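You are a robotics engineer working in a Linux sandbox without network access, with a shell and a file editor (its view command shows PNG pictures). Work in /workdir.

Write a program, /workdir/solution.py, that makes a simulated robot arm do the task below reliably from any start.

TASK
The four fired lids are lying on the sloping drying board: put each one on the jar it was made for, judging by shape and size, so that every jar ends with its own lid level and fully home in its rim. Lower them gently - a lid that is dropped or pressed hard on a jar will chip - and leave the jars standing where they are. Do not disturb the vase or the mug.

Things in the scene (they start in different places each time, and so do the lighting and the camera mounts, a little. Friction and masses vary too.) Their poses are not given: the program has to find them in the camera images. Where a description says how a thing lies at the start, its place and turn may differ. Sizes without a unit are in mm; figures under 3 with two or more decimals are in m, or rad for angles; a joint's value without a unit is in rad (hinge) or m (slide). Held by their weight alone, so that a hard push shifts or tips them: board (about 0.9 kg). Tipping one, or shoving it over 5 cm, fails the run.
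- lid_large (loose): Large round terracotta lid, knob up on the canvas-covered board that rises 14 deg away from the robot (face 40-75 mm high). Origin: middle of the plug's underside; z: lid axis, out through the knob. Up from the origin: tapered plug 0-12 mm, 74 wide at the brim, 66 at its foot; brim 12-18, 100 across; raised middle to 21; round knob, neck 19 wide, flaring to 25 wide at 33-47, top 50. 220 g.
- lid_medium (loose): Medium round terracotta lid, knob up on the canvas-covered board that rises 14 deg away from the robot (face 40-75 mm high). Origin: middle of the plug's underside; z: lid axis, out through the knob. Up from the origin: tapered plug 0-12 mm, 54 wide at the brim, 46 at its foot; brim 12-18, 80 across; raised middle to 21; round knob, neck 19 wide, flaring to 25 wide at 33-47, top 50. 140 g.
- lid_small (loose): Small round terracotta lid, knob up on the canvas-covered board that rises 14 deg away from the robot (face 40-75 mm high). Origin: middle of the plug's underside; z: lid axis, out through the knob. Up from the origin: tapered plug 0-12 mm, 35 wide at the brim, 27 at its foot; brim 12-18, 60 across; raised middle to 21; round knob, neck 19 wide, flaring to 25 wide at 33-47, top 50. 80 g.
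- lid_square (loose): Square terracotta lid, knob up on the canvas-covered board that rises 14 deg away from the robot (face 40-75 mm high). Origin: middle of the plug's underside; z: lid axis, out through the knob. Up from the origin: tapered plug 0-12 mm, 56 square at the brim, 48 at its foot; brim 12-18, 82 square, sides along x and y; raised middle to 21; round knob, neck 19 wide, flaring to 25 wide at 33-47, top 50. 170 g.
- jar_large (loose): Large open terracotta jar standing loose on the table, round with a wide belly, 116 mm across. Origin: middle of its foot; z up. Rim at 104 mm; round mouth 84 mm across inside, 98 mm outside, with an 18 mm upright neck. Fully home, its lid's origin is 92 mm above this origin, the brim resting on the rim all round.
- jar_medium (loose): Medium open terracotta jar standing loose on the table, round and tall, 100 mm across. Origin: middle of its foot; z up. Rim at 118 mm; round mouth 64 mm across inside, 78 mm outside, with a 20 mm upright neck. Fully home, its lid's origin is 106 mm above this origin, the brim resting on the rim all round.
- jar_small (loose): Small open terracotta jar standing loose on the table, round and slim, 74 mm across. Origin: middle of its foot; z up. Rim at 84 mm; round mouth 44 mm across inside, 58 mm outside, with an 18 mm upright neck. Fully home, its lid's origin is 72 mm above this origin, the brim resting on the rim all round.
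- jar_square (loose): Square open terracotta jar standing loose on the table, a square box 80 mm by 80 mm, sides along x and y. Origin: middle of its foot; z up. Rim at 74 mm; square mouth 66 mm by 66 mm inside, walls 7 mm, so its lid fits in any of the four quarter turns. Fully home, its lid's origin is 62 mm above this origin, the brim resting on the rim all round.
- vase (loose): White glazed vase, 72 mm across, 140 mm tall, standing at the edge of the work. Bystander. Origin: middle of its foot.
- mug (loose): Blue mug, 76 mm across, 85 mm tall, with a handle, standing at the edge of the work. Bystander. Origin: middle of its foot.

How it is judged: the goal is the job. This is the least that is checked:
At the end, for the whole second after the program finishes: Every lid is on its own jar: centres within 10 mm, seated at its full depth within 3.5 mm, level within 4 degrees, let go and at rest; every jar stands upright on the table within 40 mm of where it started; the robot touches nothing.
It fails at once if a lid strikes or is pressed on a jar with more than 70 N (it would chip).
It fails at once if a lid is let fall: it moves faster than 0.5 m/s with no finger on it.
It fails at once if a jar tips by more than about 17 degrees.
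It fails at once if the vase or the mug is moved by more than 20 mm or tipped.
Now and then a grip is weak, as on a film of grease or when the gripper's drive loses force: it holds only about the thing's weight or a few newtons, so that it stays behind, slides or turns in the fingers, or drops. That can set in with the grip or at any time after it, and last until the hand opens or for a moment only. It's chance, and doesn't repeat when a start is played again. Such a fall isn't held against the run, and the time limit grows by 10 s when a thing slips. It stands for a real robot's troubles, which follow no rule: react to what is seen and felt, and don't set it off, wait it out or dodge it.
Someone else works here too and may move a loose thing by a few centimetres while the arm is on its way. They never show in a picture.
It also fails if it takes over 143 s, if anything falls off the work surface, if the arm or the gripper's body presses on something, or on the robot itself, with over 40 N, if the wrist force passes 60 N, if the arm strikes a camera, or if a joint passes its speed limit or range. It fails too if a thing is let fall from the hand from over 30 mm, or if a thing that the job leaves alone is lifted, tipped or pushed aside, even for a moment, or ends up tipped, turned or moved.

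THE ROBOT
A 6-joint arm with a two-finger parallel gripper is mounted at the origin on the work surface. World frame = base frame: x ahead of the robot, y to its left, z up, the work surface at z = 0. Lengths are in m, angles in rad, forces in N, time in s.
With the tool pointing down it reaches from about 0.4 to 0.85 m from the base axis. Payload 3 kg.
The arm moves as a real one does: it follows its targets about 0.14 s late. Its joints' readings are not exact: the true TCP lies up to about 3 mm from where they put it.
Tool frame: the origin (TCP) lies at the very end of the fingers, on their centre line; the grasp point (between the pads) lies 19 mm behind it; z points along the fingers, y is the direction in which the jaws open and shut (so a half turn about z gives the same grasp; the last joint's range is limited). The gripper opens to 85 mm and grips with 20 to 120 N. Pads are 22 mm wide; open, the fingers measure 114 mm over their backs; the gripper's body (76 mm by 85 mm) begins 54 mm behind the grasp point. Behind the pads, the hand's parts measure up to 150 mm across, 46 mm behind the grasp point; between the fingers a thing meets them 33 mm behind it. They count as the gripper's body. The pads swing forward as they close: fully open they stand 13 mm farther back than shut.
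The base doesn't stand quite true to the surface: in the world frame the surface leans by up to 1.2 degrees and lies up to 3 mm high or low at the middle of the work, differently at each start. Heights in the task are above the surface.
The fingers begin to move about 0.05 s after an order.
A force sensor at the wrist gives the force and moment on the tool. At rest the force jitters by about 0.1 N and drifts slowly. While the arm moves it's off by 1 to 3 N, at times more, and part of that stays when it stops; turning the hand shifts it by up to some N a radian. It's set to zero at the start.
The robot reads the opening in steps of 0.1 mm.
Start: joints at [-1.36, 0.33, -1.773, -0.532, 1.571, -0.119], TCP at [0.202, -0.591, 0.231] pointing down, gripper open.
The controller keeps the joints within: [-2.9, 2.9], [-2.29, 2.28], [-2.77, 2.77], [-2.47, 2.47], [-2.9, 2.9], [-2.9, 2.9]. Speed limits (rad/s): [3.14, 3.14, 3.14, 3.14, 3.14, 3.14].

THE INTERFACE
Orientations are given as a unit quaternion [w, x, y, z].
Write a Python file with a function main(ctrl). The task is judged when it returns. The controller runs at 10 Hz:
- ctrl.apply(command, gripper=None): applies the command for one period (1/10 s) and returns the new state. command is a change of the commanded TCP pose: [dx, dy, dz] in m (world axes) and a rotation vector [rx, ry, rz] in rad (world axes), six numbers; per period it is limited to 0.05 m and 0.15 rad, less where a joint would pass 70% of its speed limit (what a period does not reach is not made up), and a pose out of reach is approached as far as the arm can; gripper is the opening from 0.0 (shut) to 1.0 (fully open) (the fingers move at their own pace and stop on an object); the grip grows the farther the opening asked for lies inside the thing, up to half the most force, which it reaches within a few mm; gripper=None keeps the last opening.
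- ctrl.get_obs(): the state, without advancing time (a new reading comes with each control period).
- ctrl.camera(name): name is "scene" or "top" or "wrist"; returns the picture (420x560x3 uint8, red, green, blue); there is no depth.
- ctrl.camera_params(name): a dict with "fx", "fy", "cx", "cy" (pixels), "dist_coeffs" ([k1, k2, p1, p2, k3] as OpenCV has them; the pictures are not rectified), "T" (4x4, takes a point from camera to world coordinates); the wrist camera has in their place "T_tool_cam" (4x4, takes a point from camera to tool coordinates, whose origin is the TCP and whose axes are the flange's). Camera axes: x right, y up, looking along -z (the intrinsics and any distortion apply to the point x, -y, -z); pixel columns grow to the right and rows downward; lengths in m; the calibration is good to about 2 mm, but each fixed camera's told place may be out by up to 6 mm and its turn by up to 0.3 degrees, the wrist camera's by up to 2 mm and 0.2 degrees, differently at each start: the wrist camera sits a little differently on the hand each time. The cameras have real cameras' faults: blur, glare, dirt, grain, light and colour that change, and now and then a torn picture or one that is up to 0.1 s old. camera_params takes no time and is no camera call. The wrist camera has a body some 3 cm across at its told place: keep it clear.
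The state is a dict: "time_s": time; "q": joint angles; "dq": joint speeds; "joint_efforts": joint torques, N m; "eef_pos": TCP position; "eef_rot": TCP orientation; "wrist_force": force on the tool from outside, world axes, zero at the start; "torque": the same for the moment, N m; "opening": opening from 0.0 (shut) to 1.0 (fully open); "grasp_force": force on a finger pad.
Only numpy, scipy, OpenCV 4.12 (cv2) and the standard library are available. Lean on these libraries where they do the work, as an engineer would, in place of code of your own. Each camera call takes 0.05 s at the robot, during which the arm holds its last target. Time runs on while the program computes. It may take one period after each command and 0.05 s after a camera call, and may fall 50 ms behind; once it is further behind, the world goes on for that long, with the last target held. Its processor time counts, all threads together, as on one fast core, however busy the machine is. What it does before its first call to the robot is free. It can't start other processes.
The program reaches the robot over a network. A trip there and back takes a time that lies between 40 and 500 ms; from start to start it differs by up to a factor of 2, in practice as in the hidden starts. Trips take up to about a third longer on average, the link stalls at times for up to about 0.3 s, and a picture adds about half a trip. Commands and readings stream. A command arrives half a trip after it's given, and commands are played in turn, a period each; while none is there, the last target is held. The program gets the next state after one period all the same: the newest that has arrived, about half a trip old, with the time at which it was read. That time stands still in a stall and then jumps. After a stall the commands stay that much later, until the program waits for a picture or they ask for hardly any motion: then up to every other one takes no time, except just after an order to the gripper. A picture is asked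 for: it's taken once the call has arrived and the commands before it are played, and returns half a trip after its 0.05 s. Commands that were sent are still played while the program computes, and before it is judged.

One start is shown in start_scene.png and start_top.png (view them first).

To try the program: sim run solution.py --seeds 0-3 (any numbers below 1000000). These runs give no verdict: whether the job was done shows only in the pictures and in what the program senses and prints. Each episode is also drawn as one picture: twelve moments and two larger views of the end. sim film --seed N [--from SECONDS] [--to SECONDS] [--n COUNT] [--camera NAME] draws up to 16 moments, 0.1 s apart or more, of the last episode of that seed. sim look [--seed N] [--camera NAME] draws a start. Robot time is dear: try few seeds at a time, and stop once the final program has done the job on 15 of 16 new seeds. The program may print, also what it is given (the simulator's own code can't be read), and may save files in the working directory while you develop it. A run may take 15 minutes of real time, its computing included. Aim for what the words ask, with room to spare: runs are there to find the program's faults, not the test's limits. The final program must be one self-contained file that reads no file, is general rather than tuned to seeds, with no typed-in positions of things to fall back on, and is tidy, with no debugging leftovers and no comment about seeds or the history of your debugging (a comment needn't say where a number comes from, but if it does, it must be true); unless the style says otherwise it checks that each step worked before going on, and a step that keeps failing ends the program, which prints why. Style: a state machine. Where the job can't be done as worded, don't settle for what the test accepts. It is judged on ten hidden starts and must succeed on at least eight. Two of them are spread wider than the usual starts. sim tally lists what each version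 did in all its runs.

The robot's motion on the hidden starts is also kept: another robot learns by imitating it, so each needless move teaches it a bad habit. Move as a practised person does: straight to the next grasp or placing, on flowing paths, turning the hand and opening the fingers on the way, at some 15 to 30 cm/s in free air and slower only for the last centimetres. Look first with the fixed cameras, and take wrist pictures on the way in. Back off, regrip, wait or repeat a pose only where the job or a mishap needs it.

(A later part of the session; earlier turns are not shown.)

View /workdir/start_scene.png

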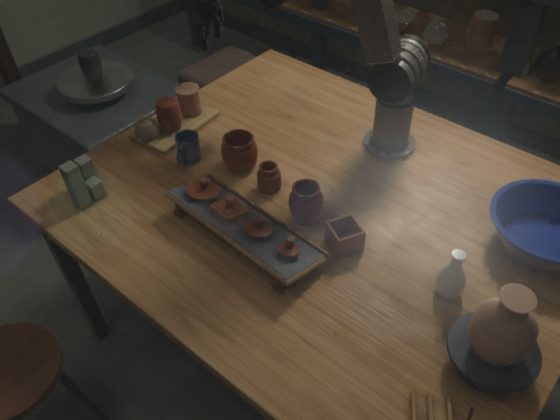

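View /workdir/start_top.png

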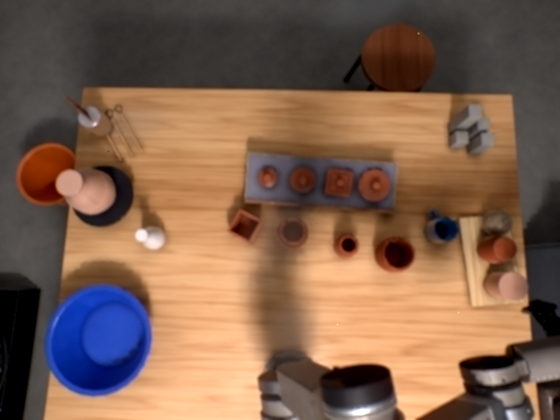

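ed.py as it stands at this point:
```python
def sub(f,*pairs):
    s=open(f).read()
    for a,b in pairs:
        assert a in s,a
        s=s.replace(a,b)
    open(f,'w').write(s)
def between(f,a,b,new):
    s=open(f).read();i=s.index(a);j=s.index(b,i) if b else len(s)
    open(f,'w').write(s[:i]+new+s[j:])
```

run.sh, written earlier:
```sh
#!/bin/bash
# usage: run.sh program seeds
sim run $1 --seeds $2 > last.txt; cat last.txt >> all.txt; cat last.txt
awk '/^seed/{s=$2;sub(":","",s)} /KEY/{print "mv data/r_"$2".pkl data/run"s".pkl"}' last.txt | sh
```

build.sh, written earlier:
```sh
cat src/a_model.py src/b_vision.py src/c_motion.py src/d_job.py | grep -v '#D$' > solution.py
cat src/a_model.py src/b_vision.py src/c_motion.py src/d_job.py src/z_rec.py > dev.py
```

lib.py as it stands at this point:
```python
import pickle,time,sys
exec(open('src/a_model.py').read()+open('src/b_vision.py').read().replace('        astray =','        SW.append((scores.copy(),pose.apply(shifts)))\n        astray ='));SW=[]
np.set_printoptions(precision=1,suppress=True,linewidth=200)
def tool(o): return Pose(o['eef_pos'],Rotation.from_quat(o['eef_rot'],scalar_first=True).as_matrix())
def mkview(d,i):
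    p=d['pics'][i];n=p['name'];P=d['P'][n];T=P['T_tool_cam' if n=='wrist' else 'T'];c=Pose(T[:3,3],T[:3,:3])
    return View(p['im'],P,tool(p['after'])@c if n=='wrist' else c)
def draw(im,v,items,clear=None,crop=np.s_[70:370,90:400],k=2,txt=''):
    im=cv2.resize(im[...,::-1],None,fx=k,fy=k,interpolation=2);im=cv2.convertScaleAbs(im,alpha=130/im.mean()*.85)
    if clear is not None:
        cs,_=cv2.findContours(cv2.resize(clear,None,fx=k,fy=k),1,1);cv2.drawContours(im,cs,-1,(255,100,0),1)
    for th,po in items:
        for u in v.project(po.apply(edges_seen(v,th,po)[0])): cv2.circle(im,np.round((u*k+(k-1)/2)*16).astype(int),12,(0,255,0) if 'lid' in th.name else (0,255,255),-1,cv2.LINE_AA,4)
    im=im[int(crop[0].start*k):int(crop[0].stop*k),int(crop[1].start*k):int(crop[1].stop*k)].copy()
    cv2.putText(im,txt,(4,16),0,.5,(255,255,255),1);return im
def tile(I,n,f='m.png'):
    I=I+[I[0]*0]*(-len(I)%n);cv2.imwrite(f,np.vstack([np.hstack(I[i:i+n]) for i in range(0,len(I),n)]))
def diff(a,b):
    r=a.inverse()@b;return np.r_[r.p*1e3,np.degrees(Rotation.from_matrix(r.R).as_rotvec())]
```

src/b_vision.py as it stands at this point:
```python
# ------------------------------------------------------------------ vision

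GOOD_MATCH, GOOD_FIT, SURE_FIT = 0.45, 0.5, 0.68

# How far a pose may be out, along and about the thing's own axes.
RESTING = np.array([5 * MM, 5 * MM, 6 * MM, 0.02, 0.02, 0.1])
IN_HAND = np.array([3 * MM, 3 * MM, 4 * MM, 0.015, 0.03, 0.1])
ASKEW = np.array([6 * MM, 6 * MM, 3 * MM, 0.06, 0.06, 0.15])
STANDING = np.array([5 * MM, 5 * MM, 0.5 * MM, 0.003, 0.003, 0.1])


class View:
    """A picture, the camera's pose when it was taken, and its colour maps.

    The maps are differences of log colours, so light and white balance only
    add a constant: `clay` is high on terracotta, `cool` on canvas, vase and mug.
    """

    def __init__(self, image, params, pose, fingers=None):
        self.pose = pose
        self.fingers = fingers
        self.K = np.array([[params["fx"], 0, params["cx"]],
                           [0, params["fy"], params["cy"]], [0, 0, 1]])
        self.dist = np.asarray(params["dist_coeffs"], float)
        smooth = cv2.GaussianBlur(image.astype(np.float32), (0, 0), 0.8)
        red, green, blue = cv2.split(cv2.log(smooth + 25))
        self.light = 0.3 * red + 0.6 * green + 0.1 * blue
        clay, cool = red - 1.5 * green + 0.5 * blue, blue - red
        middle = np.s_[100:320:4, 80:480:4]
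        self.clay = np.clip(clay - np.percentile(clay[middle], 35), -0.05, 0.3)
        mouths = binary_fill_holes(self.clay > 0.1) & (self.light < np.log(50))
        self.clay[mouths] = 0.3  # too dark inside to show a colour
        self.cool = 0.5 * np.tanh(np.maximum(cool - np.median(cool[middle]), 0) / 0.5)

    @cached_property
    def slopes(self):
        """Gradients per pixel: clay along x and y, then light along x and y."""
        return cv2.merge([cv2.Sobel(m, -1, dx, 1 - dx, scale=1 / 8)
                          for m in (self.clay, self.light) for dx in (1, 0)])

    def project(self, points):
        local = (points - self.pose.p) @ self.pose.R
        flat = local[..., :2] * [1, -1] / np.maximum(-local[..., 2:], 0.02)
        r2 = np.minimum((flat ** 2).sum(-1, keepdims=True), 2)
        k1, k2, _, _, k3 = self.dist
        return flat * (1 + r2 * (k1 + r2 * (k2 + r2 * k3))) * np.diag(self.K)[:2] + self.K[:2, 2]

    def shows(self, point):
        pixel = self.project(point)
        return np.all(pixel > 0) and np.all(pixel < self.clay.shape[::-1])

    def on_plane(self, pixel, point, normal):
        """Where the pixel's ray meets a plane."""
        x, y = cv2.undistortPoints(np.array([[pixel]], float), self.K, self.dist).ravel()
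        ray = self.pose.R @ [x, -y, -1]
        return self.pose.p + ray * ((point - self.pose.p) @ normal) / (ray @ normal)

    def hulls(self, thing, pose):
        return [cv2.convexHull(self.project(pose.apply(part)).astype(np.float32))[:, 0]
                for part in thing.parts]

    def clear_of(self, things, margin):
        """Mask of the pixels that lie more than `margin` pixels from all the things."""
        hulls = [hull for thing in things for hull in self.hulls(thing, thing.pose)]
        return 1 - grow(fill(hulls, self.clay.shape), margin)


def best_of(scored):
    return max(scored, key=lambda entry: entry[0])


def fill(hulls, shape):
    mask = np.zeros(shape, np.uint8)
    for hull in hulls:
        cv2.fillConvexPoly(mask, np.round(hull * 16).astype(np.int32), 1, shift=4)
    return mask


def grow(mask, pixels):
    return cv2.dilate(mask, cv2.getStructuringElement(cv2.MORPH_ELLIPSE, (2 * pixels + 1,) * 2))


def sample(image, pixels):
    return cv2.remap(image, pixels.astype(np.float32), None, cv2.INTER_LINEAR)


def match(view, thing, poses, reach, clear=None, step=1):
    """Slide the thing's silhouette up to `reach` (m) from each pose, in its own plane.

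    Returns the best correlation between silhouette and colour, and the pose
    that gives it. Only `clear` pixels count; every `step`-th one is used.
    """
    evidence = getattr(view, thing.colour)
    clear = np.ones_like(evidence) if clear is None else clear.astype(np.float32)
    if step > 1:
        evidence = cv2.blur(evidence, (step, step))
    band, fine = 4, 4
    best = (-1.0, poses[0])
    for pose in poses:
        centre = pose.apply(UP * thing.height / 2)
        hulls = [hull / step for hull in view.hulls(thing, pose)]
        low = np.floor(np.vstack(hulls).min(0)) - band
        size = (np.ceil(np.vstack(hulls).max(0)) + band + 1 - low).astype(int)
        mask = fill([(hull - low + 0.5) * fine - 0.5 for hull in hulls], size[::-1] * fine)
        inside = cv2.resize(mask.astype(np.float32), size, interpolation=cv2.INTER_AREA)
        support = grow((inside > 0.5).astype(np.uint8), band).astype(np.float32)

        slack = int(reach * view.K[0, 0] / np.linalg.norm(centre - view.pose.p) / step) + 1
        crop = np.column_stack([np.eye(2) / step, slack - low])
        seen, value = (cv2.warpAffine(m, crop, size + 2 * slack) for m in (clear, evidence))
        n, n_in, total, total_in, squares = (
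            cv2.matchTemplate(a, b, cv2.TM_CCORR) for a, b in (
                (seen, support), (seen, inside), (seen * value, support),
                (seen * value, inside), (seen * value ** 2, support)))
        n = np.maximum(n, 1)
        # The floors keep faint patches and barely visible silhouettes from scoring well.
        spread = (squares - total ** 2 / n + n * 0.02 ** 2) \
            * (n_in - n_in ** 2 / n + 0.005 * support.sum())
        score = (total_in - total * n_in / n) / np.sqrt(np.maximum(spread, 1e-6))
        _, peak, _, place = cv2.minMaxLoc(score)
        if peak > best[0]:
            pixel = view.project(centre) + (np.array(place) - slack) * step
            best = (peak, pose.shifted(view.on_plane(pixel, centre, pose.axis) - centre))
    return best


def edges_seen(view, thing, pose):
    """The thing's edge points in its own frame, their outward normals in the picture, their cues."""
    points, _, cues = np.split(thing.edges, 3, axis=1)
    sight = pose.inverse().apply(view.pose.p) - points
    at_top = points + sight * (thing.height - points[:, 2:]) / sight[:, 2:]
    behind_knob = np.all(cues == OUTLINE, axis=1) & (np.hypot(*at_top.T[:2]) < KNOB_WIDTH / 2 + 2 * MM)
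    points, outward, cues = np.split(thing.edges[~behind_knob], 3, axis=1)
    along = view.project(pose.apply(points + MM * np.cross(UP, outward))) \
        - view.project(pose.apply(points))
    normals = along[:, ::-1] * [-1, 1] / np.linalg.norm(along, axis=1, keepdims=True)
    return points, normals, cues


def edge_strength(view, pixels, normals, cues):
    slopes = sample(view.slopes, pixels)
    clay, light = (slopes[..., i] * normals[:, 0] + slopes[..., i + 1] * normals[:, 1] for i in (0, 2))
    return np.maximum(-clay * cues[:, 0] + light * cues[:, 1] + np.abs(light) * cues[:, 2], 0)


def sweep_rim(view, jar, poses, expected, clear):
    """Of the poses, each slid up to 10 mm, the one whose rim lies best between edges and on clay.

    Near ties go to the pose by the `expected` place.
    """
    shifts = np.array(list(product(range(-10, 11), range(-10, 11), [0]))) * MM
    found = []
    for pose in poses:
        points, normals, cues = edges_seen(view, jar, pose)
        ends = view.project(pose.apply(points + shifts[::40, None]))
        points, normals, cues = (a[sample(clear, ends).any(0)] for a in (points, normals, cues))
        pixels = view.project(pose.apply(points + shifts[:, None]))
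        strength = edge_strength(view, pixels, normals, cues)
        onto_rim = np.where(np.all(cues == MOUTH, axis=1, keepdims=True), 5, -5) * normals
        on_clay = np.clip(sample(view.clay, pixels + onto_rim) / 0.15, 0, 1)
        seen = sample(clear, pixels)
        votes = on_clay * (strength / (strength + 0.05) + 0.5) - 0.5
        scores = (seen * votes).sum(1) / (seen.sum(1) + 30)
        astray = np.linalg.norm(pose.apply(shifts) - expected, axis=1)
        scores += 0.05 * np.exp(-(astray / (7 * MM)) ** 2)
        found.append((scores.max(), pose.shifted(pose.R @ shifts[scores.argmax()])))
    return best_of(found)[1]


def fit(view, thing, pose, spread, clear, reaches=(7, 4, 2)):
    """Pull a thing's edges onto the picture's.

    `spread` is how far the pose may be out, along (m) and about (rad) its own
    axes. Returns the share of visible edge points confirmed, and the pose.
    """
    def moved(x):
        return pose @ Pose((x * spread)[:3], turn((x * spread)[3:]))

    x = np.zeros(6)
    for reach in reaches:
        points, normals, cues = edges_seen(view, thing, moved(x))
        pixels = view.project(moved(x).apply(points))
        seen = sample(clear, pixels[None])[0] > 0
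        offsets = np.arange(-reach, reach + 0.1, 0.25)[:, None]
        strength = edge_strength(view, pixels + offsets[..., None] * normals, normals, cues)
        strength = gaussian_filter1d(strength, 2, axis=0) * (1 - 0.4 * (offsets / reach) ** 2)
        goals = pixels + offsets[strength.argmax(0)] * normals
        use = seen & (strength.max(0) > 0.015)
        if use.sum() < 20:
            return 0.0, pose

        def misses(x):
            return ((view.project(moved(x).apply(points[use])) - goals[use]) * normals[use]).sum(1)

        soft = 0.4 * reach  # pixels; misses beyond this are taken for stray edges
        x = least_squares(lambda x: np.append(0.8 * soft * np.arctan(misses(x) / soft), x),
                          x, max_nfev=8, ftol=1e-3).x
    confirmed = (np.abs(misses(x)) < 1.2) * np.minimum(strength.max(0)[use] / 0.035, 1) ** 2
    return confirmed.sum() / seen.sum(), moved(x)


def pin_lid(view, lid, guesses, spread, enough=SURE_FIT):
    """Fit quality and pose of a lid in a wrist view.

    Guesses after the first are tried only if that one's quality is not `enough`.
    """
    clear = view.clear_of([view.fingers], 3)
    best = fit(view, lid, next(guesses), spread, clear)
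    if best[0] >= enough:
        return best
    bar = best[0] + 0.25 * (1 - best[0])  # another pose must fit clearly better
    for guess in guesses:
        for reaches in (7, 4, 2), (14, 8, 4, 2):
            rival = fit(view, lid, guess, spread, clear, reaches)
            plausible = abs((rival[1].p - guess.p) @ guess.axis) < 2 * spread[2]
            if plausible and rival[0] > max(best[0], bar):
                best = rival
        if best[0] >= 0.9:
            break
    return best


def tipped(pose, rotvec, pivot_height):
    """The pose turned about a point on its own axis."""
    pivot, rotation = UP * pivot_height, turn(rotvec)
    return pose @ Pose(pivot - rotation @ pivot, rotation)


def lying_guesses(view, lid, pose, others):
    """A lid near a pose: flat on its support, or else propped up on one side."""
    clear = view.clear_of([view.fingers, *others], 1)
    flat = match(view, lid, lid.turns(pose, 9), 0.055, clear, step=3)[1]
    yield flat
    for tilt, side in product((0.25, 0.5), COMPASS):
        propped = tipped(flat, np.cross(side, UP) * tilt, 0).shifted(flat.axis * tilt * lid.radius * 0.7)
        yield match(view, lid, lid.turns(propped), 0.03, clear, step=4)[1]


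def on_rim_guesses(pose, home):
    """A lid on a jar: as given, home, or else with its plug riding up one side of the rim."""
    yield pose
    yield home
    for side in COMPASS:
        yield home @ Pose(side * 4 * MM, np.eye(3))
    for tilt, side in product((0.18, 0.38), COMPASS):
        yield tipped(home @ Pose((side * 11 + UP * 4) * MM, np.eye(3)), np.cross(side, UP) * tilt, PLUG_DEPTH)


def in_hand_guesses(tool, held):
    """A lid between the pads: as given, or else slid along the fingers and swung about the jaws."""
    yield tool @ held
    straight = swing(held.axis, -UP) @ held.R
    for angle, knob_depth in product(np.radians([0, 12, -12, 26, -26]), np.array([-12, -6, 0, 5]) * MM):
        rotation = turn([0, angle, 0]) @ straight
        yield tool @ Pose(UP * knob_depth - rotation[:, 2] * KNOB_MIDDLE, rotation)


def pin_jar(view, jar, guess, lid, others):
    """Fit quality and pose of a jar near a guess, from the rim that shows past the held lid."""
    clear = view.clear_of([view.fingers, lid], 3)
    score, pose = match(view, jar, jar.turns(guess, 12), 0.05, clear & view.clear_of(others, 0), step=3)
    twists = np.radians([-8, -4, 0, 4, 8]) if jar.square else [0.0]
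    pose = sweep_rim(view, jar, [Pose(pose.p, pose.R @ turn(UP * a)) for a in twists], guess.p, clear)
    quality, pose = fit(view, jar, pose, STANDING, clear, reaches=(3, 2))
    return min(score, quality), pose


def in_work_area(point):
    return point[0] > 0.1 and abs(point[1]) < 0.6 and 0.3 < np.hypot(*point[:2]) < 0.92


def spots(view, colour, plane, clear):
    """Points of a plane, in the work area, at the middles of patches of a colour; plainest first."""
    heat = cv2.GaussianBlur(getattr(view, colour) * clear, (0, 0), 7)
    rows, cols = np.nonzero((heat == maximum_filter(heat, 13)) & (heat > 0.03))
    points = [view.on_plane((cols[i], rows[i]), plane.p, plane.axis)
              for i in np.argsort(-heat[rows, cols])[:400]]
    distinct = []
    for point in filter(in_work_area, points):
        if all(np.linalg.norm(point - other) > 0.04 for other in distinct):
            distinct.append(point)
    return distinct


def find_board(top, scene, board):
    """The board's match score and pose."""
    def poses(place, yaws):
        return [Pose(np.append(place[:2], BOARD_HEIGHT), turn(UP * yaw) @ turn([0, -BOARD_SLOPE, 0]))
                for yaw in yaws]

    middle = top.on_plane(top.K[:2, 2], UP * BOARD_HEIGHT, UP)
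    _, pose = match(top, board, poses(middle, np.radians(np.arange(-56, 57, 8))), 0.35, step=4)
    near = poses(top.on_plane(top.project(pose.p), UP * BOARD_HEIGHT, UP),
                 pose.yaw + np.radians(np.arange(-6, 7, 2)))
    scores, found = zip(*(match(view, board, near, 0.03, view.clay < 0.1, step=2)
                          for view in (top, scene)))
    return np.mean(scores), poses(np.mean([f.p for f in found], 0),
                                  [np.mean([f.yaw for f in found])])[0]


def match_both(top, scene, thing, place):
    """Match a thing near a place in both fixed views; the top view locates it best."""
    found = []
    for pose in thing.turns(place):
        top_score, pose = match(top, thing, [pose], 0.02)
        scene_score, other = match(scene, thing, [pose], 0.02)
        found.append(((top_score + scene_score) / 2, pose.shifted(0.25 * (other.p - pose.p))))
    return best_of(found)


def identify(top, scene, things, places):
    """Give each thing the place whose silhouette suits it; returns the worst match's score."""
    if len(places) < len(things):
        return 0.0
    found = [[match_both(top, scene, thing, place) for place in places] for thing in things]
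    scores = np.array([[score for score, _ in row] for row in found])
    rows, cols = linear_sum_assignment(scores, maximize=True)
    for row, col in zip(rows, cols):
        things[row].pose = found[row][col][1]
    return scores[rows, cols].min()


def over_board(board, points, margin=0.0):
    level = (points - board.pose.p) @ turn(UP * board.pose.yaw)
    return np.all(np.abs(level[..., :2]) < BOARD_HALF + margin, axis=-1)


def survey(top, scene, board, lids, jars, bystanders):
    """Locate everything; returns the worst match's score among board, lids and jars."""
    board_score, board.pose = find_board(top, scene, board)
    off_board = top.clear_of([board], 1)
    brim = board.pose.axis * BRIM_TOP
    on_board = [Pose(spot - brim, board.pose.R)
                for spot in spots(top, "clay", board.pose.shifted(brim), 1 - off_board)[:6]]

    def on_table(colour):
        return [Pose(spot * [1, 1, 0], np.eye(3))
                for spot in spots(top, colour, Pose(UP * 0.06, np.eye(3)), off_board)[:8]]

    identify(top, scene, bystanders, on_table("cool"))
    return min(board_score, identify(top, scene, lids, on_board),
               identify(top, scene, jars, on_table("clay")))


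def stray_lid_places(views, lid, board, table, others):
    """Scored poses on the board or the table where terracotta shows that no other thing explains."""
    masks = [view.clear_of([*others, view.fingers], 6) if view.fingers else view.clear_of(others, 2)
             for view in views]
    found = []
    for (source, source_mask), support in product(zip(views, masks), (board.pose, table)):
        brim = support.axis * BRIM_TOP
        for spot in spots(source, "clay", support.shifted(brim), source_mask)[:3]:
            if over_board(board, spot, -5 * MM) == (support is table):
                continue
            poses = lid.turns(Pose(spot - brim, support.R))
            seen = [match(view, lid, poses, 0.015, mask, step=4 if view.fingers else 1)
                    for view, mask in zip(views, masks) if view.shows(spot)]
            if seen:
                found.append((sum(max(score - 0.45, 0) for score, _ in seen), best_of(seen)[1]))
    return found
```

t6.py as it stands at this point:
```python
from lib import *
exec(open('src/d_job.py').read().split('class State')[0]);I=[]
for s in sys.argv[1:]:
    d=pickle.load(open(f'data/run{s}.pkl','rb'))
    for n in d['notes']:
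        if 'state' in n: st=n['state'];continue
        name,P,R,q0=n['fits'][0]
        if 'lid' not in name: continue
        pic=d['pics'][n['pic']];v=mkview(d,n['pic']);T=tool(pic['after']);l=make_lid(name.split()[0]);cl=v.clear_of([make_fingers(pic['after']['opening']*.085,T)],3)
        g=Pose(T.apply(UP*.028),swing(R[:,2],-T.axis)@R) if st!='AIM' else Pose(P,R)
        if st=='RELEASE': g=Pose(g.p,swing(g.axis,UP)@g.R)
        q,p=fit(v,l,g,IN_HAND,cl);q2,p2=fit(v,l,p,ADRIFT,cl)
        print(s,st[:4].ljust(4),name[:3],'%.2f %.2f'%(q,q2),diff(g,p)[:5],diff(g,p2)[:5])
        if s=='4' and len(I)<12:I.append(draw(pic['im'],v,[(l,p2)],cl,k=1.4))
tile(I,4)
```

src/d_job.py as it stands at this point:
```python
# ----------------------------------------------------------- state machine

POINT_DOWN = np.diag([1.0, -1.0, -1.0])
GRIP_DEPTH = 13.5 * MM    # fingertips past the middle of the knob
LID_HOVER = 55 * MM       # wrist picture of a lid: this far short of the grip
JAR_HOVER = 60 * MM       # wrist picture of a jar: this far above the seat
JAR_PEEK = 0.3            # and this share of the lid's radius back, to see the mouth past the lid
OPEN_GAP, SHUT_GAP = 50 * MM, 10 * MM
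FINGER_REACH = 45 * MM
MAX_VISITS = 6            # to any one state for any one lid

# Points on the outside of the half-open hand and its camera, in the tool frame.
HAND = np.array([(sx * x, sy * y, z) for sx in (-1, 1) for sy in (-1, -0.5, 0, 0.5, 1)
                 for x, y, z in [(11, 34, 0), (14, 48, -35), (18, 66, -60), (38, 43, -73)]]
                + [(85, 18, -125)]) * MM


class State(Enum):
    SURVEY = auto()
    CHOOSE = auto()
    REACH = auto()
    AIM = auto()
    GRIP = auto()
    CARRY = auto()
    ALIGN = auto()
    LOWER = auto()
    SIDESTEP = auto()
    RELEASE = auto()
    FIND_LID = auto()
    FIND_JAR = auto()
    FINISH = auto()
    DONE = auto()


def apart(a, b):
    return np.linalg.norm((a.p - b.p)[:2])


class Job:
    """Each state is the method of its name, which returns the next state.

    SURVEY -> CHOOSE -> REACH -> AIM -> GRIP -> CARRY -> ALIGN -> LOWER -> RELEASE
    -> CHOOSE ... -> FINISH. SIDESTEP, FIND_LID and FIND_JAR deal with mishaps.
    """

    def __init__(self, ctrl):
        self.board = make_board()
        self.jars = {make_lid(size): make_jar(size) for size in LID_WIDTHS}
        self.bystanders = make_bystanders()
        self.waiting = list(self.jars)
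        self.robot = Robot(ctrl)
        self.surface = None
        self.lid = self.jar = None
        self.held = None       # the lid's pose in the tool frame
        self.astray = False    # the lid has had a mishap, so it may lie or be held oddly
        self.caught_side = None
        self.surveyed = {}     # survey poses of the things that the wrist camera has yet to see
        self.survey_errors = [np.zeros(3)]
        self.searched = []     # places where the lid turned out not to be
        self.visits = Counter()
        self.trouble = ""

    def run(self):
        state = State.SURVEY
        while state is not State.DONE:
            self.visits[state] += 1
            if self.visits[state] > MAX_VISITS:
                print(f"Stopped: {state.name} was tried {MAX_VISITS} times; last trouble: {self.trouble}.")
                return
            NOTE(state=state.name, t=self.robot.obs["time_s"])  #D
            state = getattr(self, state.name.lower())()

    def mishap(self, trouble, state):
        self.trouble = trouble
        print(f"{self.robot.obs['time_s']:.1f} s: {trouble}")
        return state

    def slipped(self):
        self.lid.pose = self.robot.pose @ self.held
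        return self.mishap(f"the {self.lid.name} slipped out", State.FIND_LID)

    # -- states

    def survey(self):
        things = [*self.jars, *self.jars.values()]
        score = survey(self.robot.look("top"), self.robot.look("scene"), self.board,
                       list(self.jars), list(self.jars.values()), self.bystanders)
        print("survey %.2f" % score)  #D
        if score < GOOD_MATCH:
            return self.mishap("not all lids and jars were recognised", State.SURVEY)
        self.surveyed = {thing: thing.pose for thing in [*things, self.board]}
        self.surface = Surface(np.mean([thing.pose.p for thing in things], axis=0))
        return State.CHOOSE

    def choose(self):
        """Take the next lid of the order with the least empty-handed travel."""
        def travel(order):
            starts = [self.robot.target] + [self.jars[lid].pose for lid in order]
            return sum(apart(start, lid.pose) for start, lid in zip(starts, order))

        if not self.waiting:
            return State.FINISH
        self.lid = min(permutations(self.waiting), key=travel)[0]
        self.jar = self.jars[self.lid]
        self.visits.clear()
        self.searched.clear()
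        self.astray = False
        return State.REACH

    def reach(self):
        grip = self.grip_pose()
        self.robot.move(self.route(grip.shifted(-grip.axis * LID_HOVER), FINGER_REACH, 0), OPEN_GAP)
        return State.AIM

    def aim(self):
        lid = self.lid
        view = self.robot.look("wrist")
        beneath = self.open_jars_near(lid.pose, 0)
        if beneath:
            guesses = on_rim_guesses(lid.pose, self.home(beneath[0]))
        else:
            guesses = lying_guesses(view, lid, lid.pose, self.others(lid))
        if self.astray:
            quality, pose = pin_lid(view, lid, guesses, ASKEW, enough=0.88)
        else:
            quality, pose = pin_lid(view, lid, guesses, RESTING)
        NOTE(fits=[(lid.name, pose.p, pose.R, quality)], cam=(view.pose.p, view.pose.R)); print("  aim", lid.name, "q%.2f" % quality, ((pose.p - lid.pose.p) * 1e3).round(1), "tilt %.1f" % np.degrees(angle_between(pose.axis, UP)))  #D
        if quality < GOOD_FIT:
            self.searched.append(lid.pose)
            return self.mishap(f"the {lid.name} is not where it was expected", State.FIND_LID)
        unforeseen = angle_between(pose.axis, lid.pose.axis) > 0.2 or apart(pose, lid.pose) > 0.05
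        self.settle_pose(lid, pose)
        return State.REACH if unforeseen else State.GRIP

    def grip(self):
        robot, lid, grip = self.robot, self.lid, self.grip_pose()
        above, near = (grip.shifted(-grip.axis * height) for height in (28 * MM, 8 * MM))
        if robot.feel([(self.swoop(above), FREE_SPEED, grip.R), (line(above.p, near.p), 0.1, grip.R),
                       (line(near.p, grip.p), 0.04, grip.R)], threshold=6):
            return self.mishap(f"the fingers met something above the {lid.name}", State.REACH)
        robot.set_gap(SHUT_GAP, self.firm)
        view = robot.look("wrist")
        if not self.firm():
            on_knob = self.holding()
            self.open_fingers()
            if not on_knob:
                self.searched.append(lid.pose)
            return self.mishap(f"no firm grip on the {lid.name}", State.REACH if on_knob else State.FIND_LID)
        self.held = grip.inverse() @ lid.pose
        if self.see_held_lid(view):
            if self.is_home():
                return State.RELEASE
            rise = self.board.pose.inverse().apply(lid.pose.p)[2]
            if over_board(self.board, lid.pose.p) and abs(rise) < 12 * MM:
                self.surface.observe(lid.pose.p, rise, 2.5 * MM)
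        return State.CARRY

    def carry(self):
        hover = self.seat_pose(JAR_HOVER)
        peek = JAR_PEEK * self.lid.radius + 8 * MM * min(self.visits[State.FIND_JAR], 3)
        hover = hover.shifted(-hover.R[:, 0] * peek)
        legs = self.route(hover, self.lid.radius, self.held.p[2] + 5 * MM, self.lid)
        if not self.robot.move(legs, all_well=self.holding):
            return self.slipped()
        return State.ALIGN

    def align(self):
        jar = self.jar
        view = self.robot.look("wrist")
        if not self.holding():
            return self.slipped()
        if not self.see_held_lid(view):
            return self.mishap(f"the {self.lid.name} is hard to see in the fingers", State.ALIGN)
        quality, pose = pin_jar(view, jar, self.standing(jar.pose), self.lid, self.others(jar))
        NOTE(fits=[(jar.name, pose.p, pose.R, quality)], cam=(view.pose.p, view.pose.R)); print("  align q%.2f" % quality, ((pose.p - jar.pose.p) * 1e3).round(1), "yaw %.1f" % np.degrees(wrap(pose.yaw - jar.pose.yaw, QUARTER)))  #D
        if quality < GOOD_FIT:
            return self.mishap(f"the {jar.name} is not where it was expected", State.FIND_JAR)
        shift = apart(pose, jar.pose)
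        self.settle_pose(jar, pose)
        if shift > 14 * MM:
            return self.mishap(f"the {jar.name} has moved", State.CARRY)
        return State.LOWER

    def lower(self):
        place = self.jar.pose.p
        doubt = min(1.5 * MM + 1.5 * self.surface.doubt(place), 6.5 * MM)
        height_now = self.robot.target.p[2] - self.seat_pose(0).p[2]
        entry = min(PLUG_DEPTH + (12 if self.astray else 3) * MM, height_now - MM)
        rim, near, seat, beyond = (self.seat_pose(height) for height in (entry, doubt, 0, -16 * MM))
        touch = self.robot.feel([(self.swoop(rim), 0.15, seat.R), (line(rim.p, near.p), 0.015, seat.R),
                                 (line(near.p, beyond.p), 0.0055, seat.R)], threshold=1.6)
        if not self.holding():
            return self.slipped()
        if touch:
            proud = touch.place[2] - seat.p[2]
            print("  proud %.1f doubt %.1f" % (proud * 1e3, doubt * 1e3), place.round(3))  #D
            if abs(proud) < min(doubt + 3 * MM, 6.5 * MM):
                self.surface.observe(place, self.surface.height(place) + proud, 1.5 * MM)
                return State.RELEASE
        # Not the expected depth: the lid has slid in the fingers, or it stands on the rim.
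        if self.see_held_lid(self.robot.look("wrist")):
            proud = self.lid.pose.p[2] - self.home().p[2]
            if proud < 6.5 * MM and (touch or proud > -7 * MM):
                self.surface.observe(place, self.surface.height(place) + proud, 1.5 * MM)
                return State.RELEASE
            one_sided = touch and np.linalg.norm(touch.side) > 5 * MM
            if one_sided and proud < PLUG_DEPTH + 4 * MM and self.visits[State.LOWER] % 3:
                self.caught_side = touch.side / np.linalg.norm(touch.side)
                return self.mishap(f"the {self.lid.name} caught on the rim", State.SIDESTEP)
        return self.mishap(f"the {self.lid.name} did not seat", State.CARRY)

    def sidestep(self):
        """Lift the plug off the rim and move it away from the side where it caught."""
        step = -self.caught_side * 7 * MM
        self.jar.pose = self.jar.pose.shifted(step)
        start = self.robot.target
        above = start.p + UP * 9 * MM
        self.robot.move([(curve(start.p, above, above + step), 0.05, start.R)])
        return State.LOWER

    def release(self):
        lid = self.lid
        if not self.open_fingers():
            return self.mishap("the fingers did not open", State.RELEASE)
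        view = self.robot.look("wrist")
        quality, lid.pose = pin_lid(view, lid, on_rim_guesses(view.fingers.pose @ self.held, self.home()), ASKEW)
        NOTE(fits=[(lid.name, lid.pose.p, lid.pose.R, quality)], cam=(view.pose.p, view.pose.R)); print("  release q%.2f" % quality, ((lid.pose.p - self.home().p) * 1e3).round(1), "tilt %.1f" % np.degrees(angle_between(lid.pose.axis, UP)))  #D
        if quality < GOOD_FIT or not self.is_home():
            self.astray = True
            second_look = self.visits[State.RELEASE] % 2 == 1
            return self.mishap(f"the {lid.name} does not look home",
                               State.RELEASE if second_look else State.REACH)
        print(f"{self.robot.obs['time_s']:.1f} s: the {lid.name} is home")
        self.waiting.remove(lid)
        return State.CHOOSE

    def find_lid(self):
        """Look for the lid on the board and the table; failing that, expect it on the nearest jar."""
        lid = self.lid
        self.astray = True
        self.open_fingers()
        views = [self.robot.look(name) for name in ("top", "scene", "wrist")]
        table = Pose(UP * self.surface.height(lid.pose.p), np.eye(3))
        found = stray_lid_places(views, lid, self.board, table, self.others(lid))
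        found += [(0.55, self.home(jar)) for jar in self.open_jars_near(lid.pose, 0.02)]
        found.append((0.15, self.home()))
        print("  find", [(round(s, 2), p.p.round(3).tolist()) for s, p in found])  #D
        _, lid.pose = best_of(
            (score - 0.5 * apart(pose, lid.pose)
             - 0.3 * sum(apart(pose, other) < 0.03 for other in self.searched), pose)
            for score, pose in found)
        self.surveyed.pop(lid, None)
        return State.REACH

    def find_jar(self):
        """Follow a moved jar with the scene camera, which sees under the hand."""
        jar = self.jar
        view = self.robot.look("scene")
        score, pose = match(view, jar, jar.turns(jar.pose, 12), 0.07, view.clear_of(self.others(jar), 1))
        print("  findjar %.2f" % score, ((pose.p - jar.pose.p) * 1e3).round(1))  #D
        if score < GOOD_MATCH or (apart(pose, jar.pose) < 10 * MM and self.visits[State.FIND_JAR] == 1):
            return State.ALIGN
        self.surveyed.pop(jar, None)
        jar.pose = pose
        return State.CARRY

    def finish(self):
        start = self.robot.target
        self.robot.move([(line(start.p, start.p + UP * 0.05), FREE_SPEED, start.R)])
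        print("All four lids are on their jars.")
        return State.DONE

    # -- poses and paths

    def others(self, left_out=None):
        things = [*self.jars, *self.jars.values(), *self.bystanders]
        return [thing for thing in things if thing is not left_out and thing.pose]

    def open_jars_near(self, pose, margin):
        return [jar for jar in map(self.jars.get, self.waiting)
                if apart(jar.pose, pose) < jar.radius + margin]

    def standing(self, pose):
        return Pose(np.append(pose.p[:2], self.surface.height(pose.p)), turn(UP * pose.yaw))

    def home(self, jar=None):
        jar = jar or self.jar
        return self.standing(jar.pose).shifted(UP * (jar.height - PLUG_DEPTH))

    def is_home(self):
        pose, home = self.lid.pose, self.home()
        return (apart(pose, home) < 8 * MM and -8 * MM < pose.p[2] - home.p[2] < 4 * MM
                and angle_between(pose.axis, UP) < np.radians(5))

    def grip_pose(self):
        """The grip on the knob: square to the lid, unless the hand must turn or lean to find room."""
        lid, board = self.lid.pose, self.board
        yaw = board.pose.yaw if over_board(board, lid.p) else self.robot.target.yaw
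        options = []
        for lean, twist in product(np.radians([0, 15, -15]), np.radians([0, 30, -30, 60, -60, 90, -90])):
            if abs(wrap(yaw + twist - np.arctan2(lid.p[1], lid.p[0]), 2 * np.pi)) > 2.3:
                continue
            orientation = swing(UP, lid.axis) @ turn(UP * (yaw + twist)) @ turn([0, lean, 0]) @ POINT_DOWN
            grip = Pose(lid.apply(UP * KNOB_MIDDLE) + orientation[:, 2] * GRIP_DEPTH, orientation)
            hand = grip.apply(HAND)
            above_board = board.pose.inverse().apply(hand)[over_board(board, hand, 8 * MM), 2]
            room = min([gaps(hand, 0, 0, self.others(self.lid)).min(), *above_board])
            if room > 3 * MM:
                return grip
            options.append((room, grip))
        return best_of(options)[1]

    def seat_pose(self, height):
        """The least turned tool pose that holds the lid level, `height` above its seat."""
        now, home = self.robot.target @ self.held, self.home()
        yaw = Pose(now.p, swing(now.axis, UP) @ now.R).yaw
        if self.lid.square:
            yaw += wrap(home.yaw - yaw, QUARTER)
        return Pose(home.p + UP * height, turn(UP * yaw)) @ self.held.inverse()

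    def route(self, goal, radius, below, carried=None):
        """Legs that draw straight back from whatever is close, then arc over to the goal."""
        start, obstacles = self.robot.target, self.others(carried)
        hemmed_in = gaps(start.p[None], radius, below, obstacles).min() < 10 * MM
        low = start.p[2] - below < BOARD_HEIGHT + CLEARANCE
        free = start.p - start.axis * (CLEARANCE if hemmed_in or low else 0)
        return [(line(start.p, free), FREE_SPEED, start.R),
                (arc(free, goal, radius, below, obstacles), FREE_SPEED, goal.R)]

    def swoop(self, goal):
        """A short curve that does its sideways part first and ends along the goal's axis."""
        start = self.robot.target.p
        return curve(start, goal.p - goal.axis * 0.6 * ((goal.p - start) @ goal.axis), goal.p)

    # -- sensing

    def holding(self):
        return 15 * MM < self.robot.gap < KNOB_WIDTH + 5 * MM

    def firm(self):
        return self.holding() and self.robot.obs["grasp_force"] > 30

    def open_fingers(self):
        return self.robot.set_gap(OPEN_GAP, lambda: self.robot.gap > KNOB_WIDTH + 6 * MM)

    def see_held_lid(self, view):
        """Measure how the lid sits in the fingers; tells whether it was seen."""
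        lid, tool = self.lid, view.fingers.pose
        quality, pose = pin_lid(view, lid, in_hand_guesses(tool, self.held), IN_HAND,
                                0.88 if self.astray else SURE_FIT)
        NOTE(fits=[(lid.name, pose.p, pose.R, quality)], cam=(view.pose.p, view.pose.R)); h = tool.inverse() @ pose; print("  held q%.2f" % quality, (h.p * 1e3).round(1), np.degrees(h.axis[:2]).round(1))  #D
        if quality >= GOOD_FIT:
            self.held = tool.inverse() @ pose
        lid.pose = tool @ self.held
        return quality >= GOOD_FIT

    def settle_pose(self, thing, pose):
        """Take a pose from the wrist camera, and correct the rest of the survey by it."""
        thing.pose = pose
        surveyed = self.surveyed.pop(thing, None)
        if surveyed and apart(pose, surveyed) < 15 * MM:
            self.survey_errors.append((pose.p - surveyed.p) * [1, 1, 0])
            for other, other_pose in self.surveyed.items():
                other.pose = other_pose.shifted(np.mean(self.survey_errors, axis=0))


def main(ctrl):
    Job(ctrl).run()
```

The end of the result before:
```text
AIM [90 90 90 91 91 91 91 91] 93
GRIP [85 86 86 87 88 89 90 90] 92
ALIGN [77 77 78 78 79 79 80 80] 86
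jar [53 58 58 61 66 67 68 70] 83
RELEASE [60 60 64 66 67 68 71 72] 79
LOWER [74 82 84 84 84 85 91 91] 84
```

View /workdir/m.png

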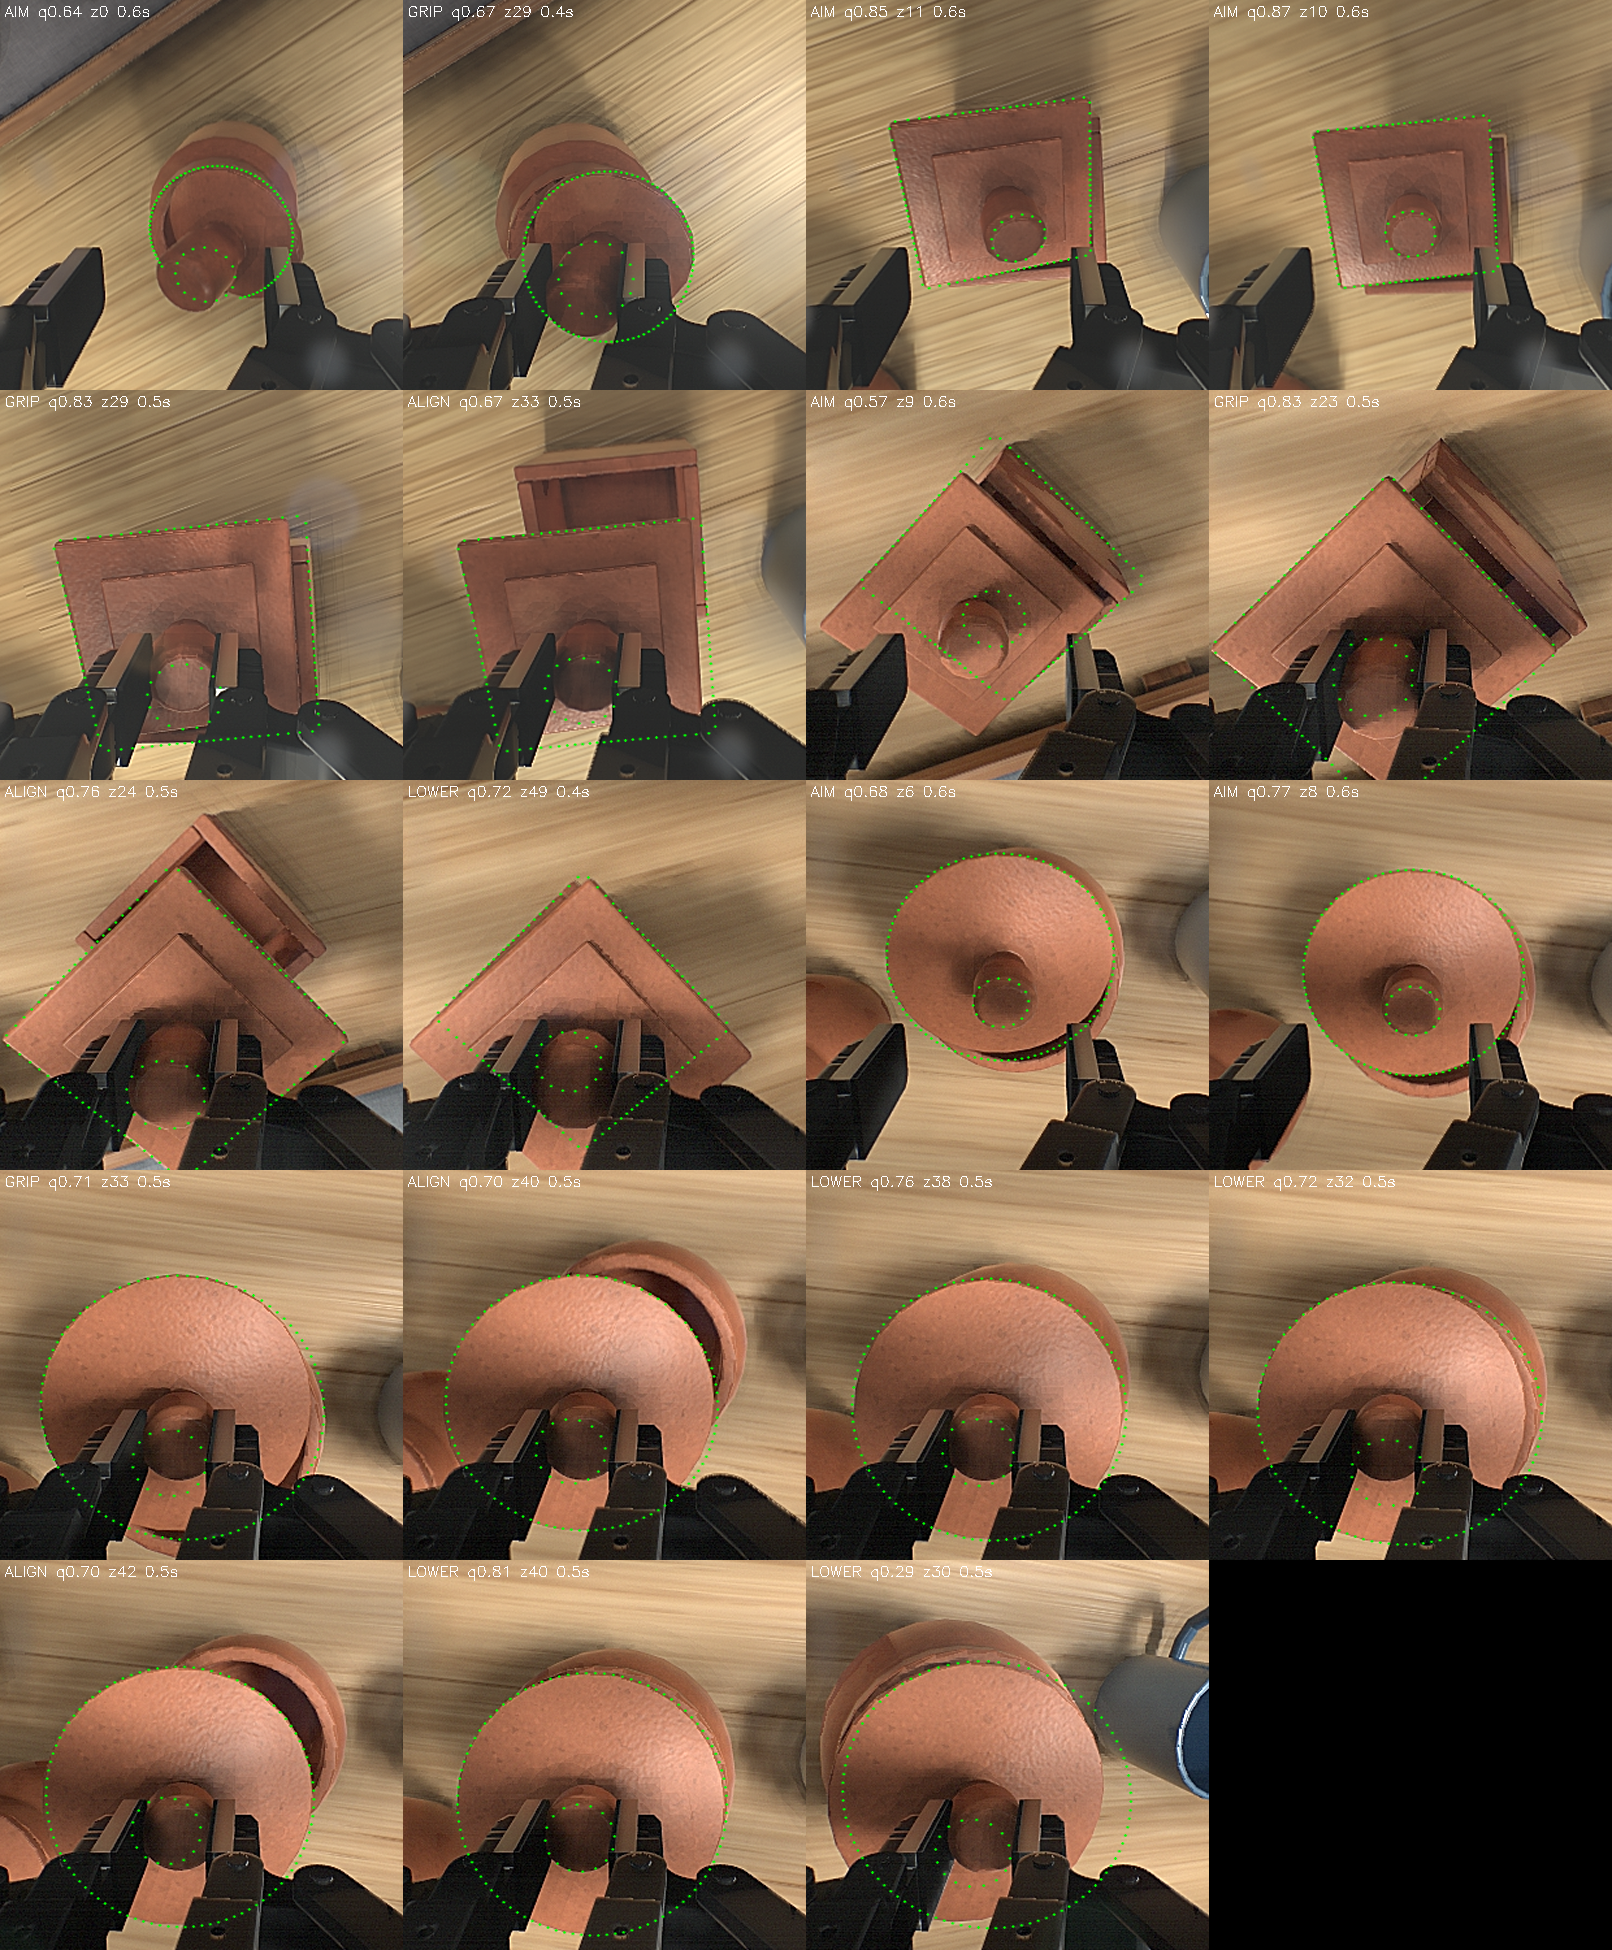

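```bash
cd /workdir; python3 - <<'E'
from ed import *
sub('src/b_vision.py',("""    for tilt, side in product((0.18, 0.38), COMPASS):
        yield tipped(home @ Pose((side * 11 + UP * 4) * MM, np.eye(3)), np.cross(side, UP) * tilt, PLUG_DEPTH)
""","""    perches = [(11, 6, 0.18), (9, 5, 0.36), (13, 8, 0.5), (20, 10, 0.12)]
    for (offset, rise, tilt), side in product(perches, COMPASS):
        perched = home.shifted(home.R @ (side * offset + UP * rise) * MM)
        yield tipped(perched, np.cross(side, UP) * tilt, PLUG_DEPTH)
"""),("    for side in COMPASS:\n        yield home @ Pose(side * 4 * MM, np.eye(3))","    for side in COMPASS[::2]:\n        yield home.shifted(side * 4 * MM)"),
("(7, 4, 2), (14, 8, 4, 2):","(4, 3, 2), (12, 7, 4, 2):"))
sub('src/d_job.py',("        quality, lid.pose = pin_lid(view, lid, on_rim_guesses(view.fingers.pose @ self.held, self.home()), ASKEW)","        guesses = on_rim_guesses(view.fingers.pose @ self.held, self.home())\n        quality, lid.pose = pin_lid(view, lid, guesses, ASKEW, SURE_FIT if self.astray else 0.55)"),
("        if quality < GOOD_FIT:\n            return self.mishap(f\"the {jar","        if quality < GOOD_MATCH:\n            return self.mishap(f\"the {jar"),
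("self.robot.gap > KNOB_WIDTH + 6 * MM","self.robot.gap > KNOB_WIDTH + 12 * MM"))
E
sh build.sh; ./run.sh stage_drop.py 18-19 | grep -v -e KEY -e drawn -e ' find '
```

```text
seed 18: ran (81.27 s, 5.35 s of it while the program computed)
  peaks (forces smoothed over 0.04 s; joint_speed as a share of its limit): {'wrist_N': 20.86, 'joint_speed': 0.39}
  printed:
    survey 0.75
      aim medium lid q0.90 [-1.7 -3.   5. ] tilt 13.4
      held q0.93 [ 1.5 -0.7 29.3] [-0.3  0.2]
    STAGE table medium lid [0.47 0.16 0.03]
    11.9 s: the medium lid slipped out
      aim medium lid q0.92 [-0.2  0.5  0.1] tilt 1.4
      held q0.97 [ 2.   0.2 26.9] [ 0.3 -0.3]
      held q0.94 [ 2.1  0.1 27.2] [ 0.1 -0.7]
      align q0.88 [-7.4 -0.5  0.3] yaw 0.0
      proud 0.2 doubt 6.5 [0.441 0.286 0.   ]
      release q0.93 [ 0.6  0.  -0.2] tilt 0.7
    21.4 s: the medium lid is home
      aim small lid q0.90 [-3.9 -0.7  3.1] tilt 13.6
      held q0.92 [ 0.5 -0.2 27.6] [-0.7 -0.1]
      held q0.81 [-0.5 -0.6 28.8] [-0.6 -0.1]
      align q0.81 [-0.4 -1.2  0.8] yaw -5.9
    STAGE askew small lid
    29.5 s: the small lid slipped out
      aim small lid q0.74 [ -2.8 -16.6   9. ] tilt 25.8
      aim small lid q0.87 [ 0.5  0.  -0.6] tilt 27.2
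      held q0.92 [-0.6  0.1 27.2] [-0.2 -0.1]
      held q0.85 [-0.9 -0.2 26.9] [ 0.2 -0.1]
      align q0.82 [-0.7 -0.   0.2] yaw -13.5
      proud -1.4 doubt 3.7 [0.45  0.052 0.001]
      release q0.80 [ 1.4 -0.5 -1.4] tilt 1.8
    40.5 s: the small lid is home
      aim large lid q0.91 [-7.2 -2.4  1.6] tilt 13.4
      held q0.94 [ 0.1 -0.8 28.1] [-0.6  0.2]
    STAGE table large lid [0.42  0.16  0.028]
    50.8 s: the large lid slipped out
      aim large lid q0.97 [-4.1 -4.7  2.3] tilt 14.0
      held q0.95 [ 0.4  0.7 28.4] [-0.3 -0.8]
      held q0.90 [-1.1 -0.4 31.3] [ 0.7 -0.6]
      align q0.82 [-2.2 -5.1 -0.5] yaw -0.2
      proud -1.2 doubt 4.8 [ 0.39  -0.173 -0.   ]
      release q0.85 [ 1.  -0.7 -0.4] tilt 1.8
    61.1 s: the large lid is home
      aim square lid q0.89 [3.5 1.5 4.4] tilt 12.8
      held q0.94 [ 0.1 -0.5 28.3] [-0.6  0.2]
      held q0.92 [-0.3 -0.7 29.4] [-1.2  0.2]
      align q0.89 [ 3.7 -1.1 -0.4] yaw 0.5
    STAGE askew square lid
    70.2 s: the square lid slipped out
      aim square lid q0.89 [14.   5.8 11. ] tilt 13.0
      aim square lid q0.89 [ 0.4 -0.5 -1.1] tilt 13.2
      held q0.90 [ 0.3 -0.2 28.1] [-1.6  0.4]
      held q0.90 [ 0.3 -0.1 28. ] [-2.5  0.2]
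      align q0.86 [ 0.2 -0.4  0.1] yaw 0.1
      proud 0.5 doubt 4.2 [ 0.516 -0.354 -0.   ]
      release q0.90 [ 0.4 -0.4 -0.3] tilt 0.6
    79.3 s: the square lid is home
    All four lids are on their jars.
seed 19: ran (78.84 s, 6.61 s of it while the program computed)
  peaks (forces smoothed over 0.04 s; joint_speed as a share of its limit): {'wrist_N': 23.69, 'joint_speed': 0.47}
  printed:
    survey 0.84
      aim small lid q0.89 [-2.  -4.1  0.3] tilt 13.7
      held q0.93 [-0.1 -1.2 27.9] [-0.4 -0.2]
    STAGE table small lid [ 0.44  -0.03   0.028]
    12.5 s: the small lid slipped out
      aim small lid q0.90 [ 0.6  1.2 -0.9] tilt 1.5
      held q0.93 [ 1.9 -1.3 29.9] [-0.4 -0.2]
      held q0.92 [ 1.9 -1.4 30.7] [-1.1 -0.3]
      align q0.83 [-1.5 -1.7  0. ] yaw -0.9
      proud -3.3 doubt 4.8 [0.416 0.076 0.   ]
      release q0.78 [ 0.4 -0.3 -1.7] tilt 1.5
    22.0 s: the small lid is home
      aim square lid q0.91 [ 0.1 -1.   2.8] tilt 13.6
      held q0.94 [-0.3 -2.4 29.2] [-0.4  0.9]
      held q0.87 [-0.9 -2.4 30.4] [-1.1  1.3]
      align q0.88 [-1.3 -1.3 -1.8] yaw -1.2
    STAGE askew square lid
    29.8 s: the square lid slipped out
      aim square lid q0.80 [ -1.2 -15.3  13.4] tilt 13.8
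      aim square lid q0.85 [1.8 2.7 1.1] tilt 8.6
      held q0.81 [-1.9 -0.1 30.9] [ 0.8 -0.3]
      held q0.80 [-4.4  0.5 34. ] [ 0.6 -0.5]
      align q0.88 [-3.4 -1.  -0.2] yaw 0.2
      proud 3.0 doubt 5.1 [ 0.361  0.268 -0.002]
      release q0.82 [1.7 0.7 0.4] tilt 0.8
    40.3 s: the square lid is home
      aim medium lid q0.91 [-0.8 -0.1  1.7] tilt 13.5
      held q0.91 [-0.1 -1.6 28.5] [-0.6 -0.1]
    STAGE table medium lid [ 0.43  -0.03   0.026]
    49.7 s: the medium lid slipped out
      aim medium lid q0.91 [ 0.7 -0.2 -0.7] tilt 1.0
      held q0.93 [ 0.6 -1.7 27.9] [-1.  0.]
      held q0.90 [ 0.6 -1.7 28.1] [-1.3  0.1]
      align q0.83 [-2.3 -1.6 -3.4] yaw 0.1
      proud -1.3 doubt 5.1 [ 0.418 -0.158 -0.003]
      release q0.84 [ 0.7 -0.3 -1.1] tilt 0.7
    59.7 s: the medium lid is home
      aim large lid q0.91 [ 2.3  0.3 -2.1] tilt 13.9
      held q0.94 [-1.3 -2.4 25.9] [-0.6  0.6]
      held q0.85 [-1.8 -2.6 27.4] [-0.7  1.1]
      align q0.82 [-2.4 -3.7 -5. ] yaw 0.0
    STAGE askew large lid
    67.8 s: the large lid slipped out
      aim large lid q0.82 [11.9  4.9  7.1] tilt 8.3
      held q0.86 [ 4.1 -1.5 25.9] [-6.8  1.4]
      held q0.82 [ 2.7 -3.3 29.9] [-5.5  2.2]
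      align q0.78 [ 1.6 -0.2  0. ] yaw 0.0
      proud -0.7 doubt 4.0 [ 0.499 -0.278 -0.005]
      release q0.82 [ 0.5 -0.1 -0.8] tilt 0.8
    76.9 s: the large lid is home
    All four lids are on their jars.
2 run
```

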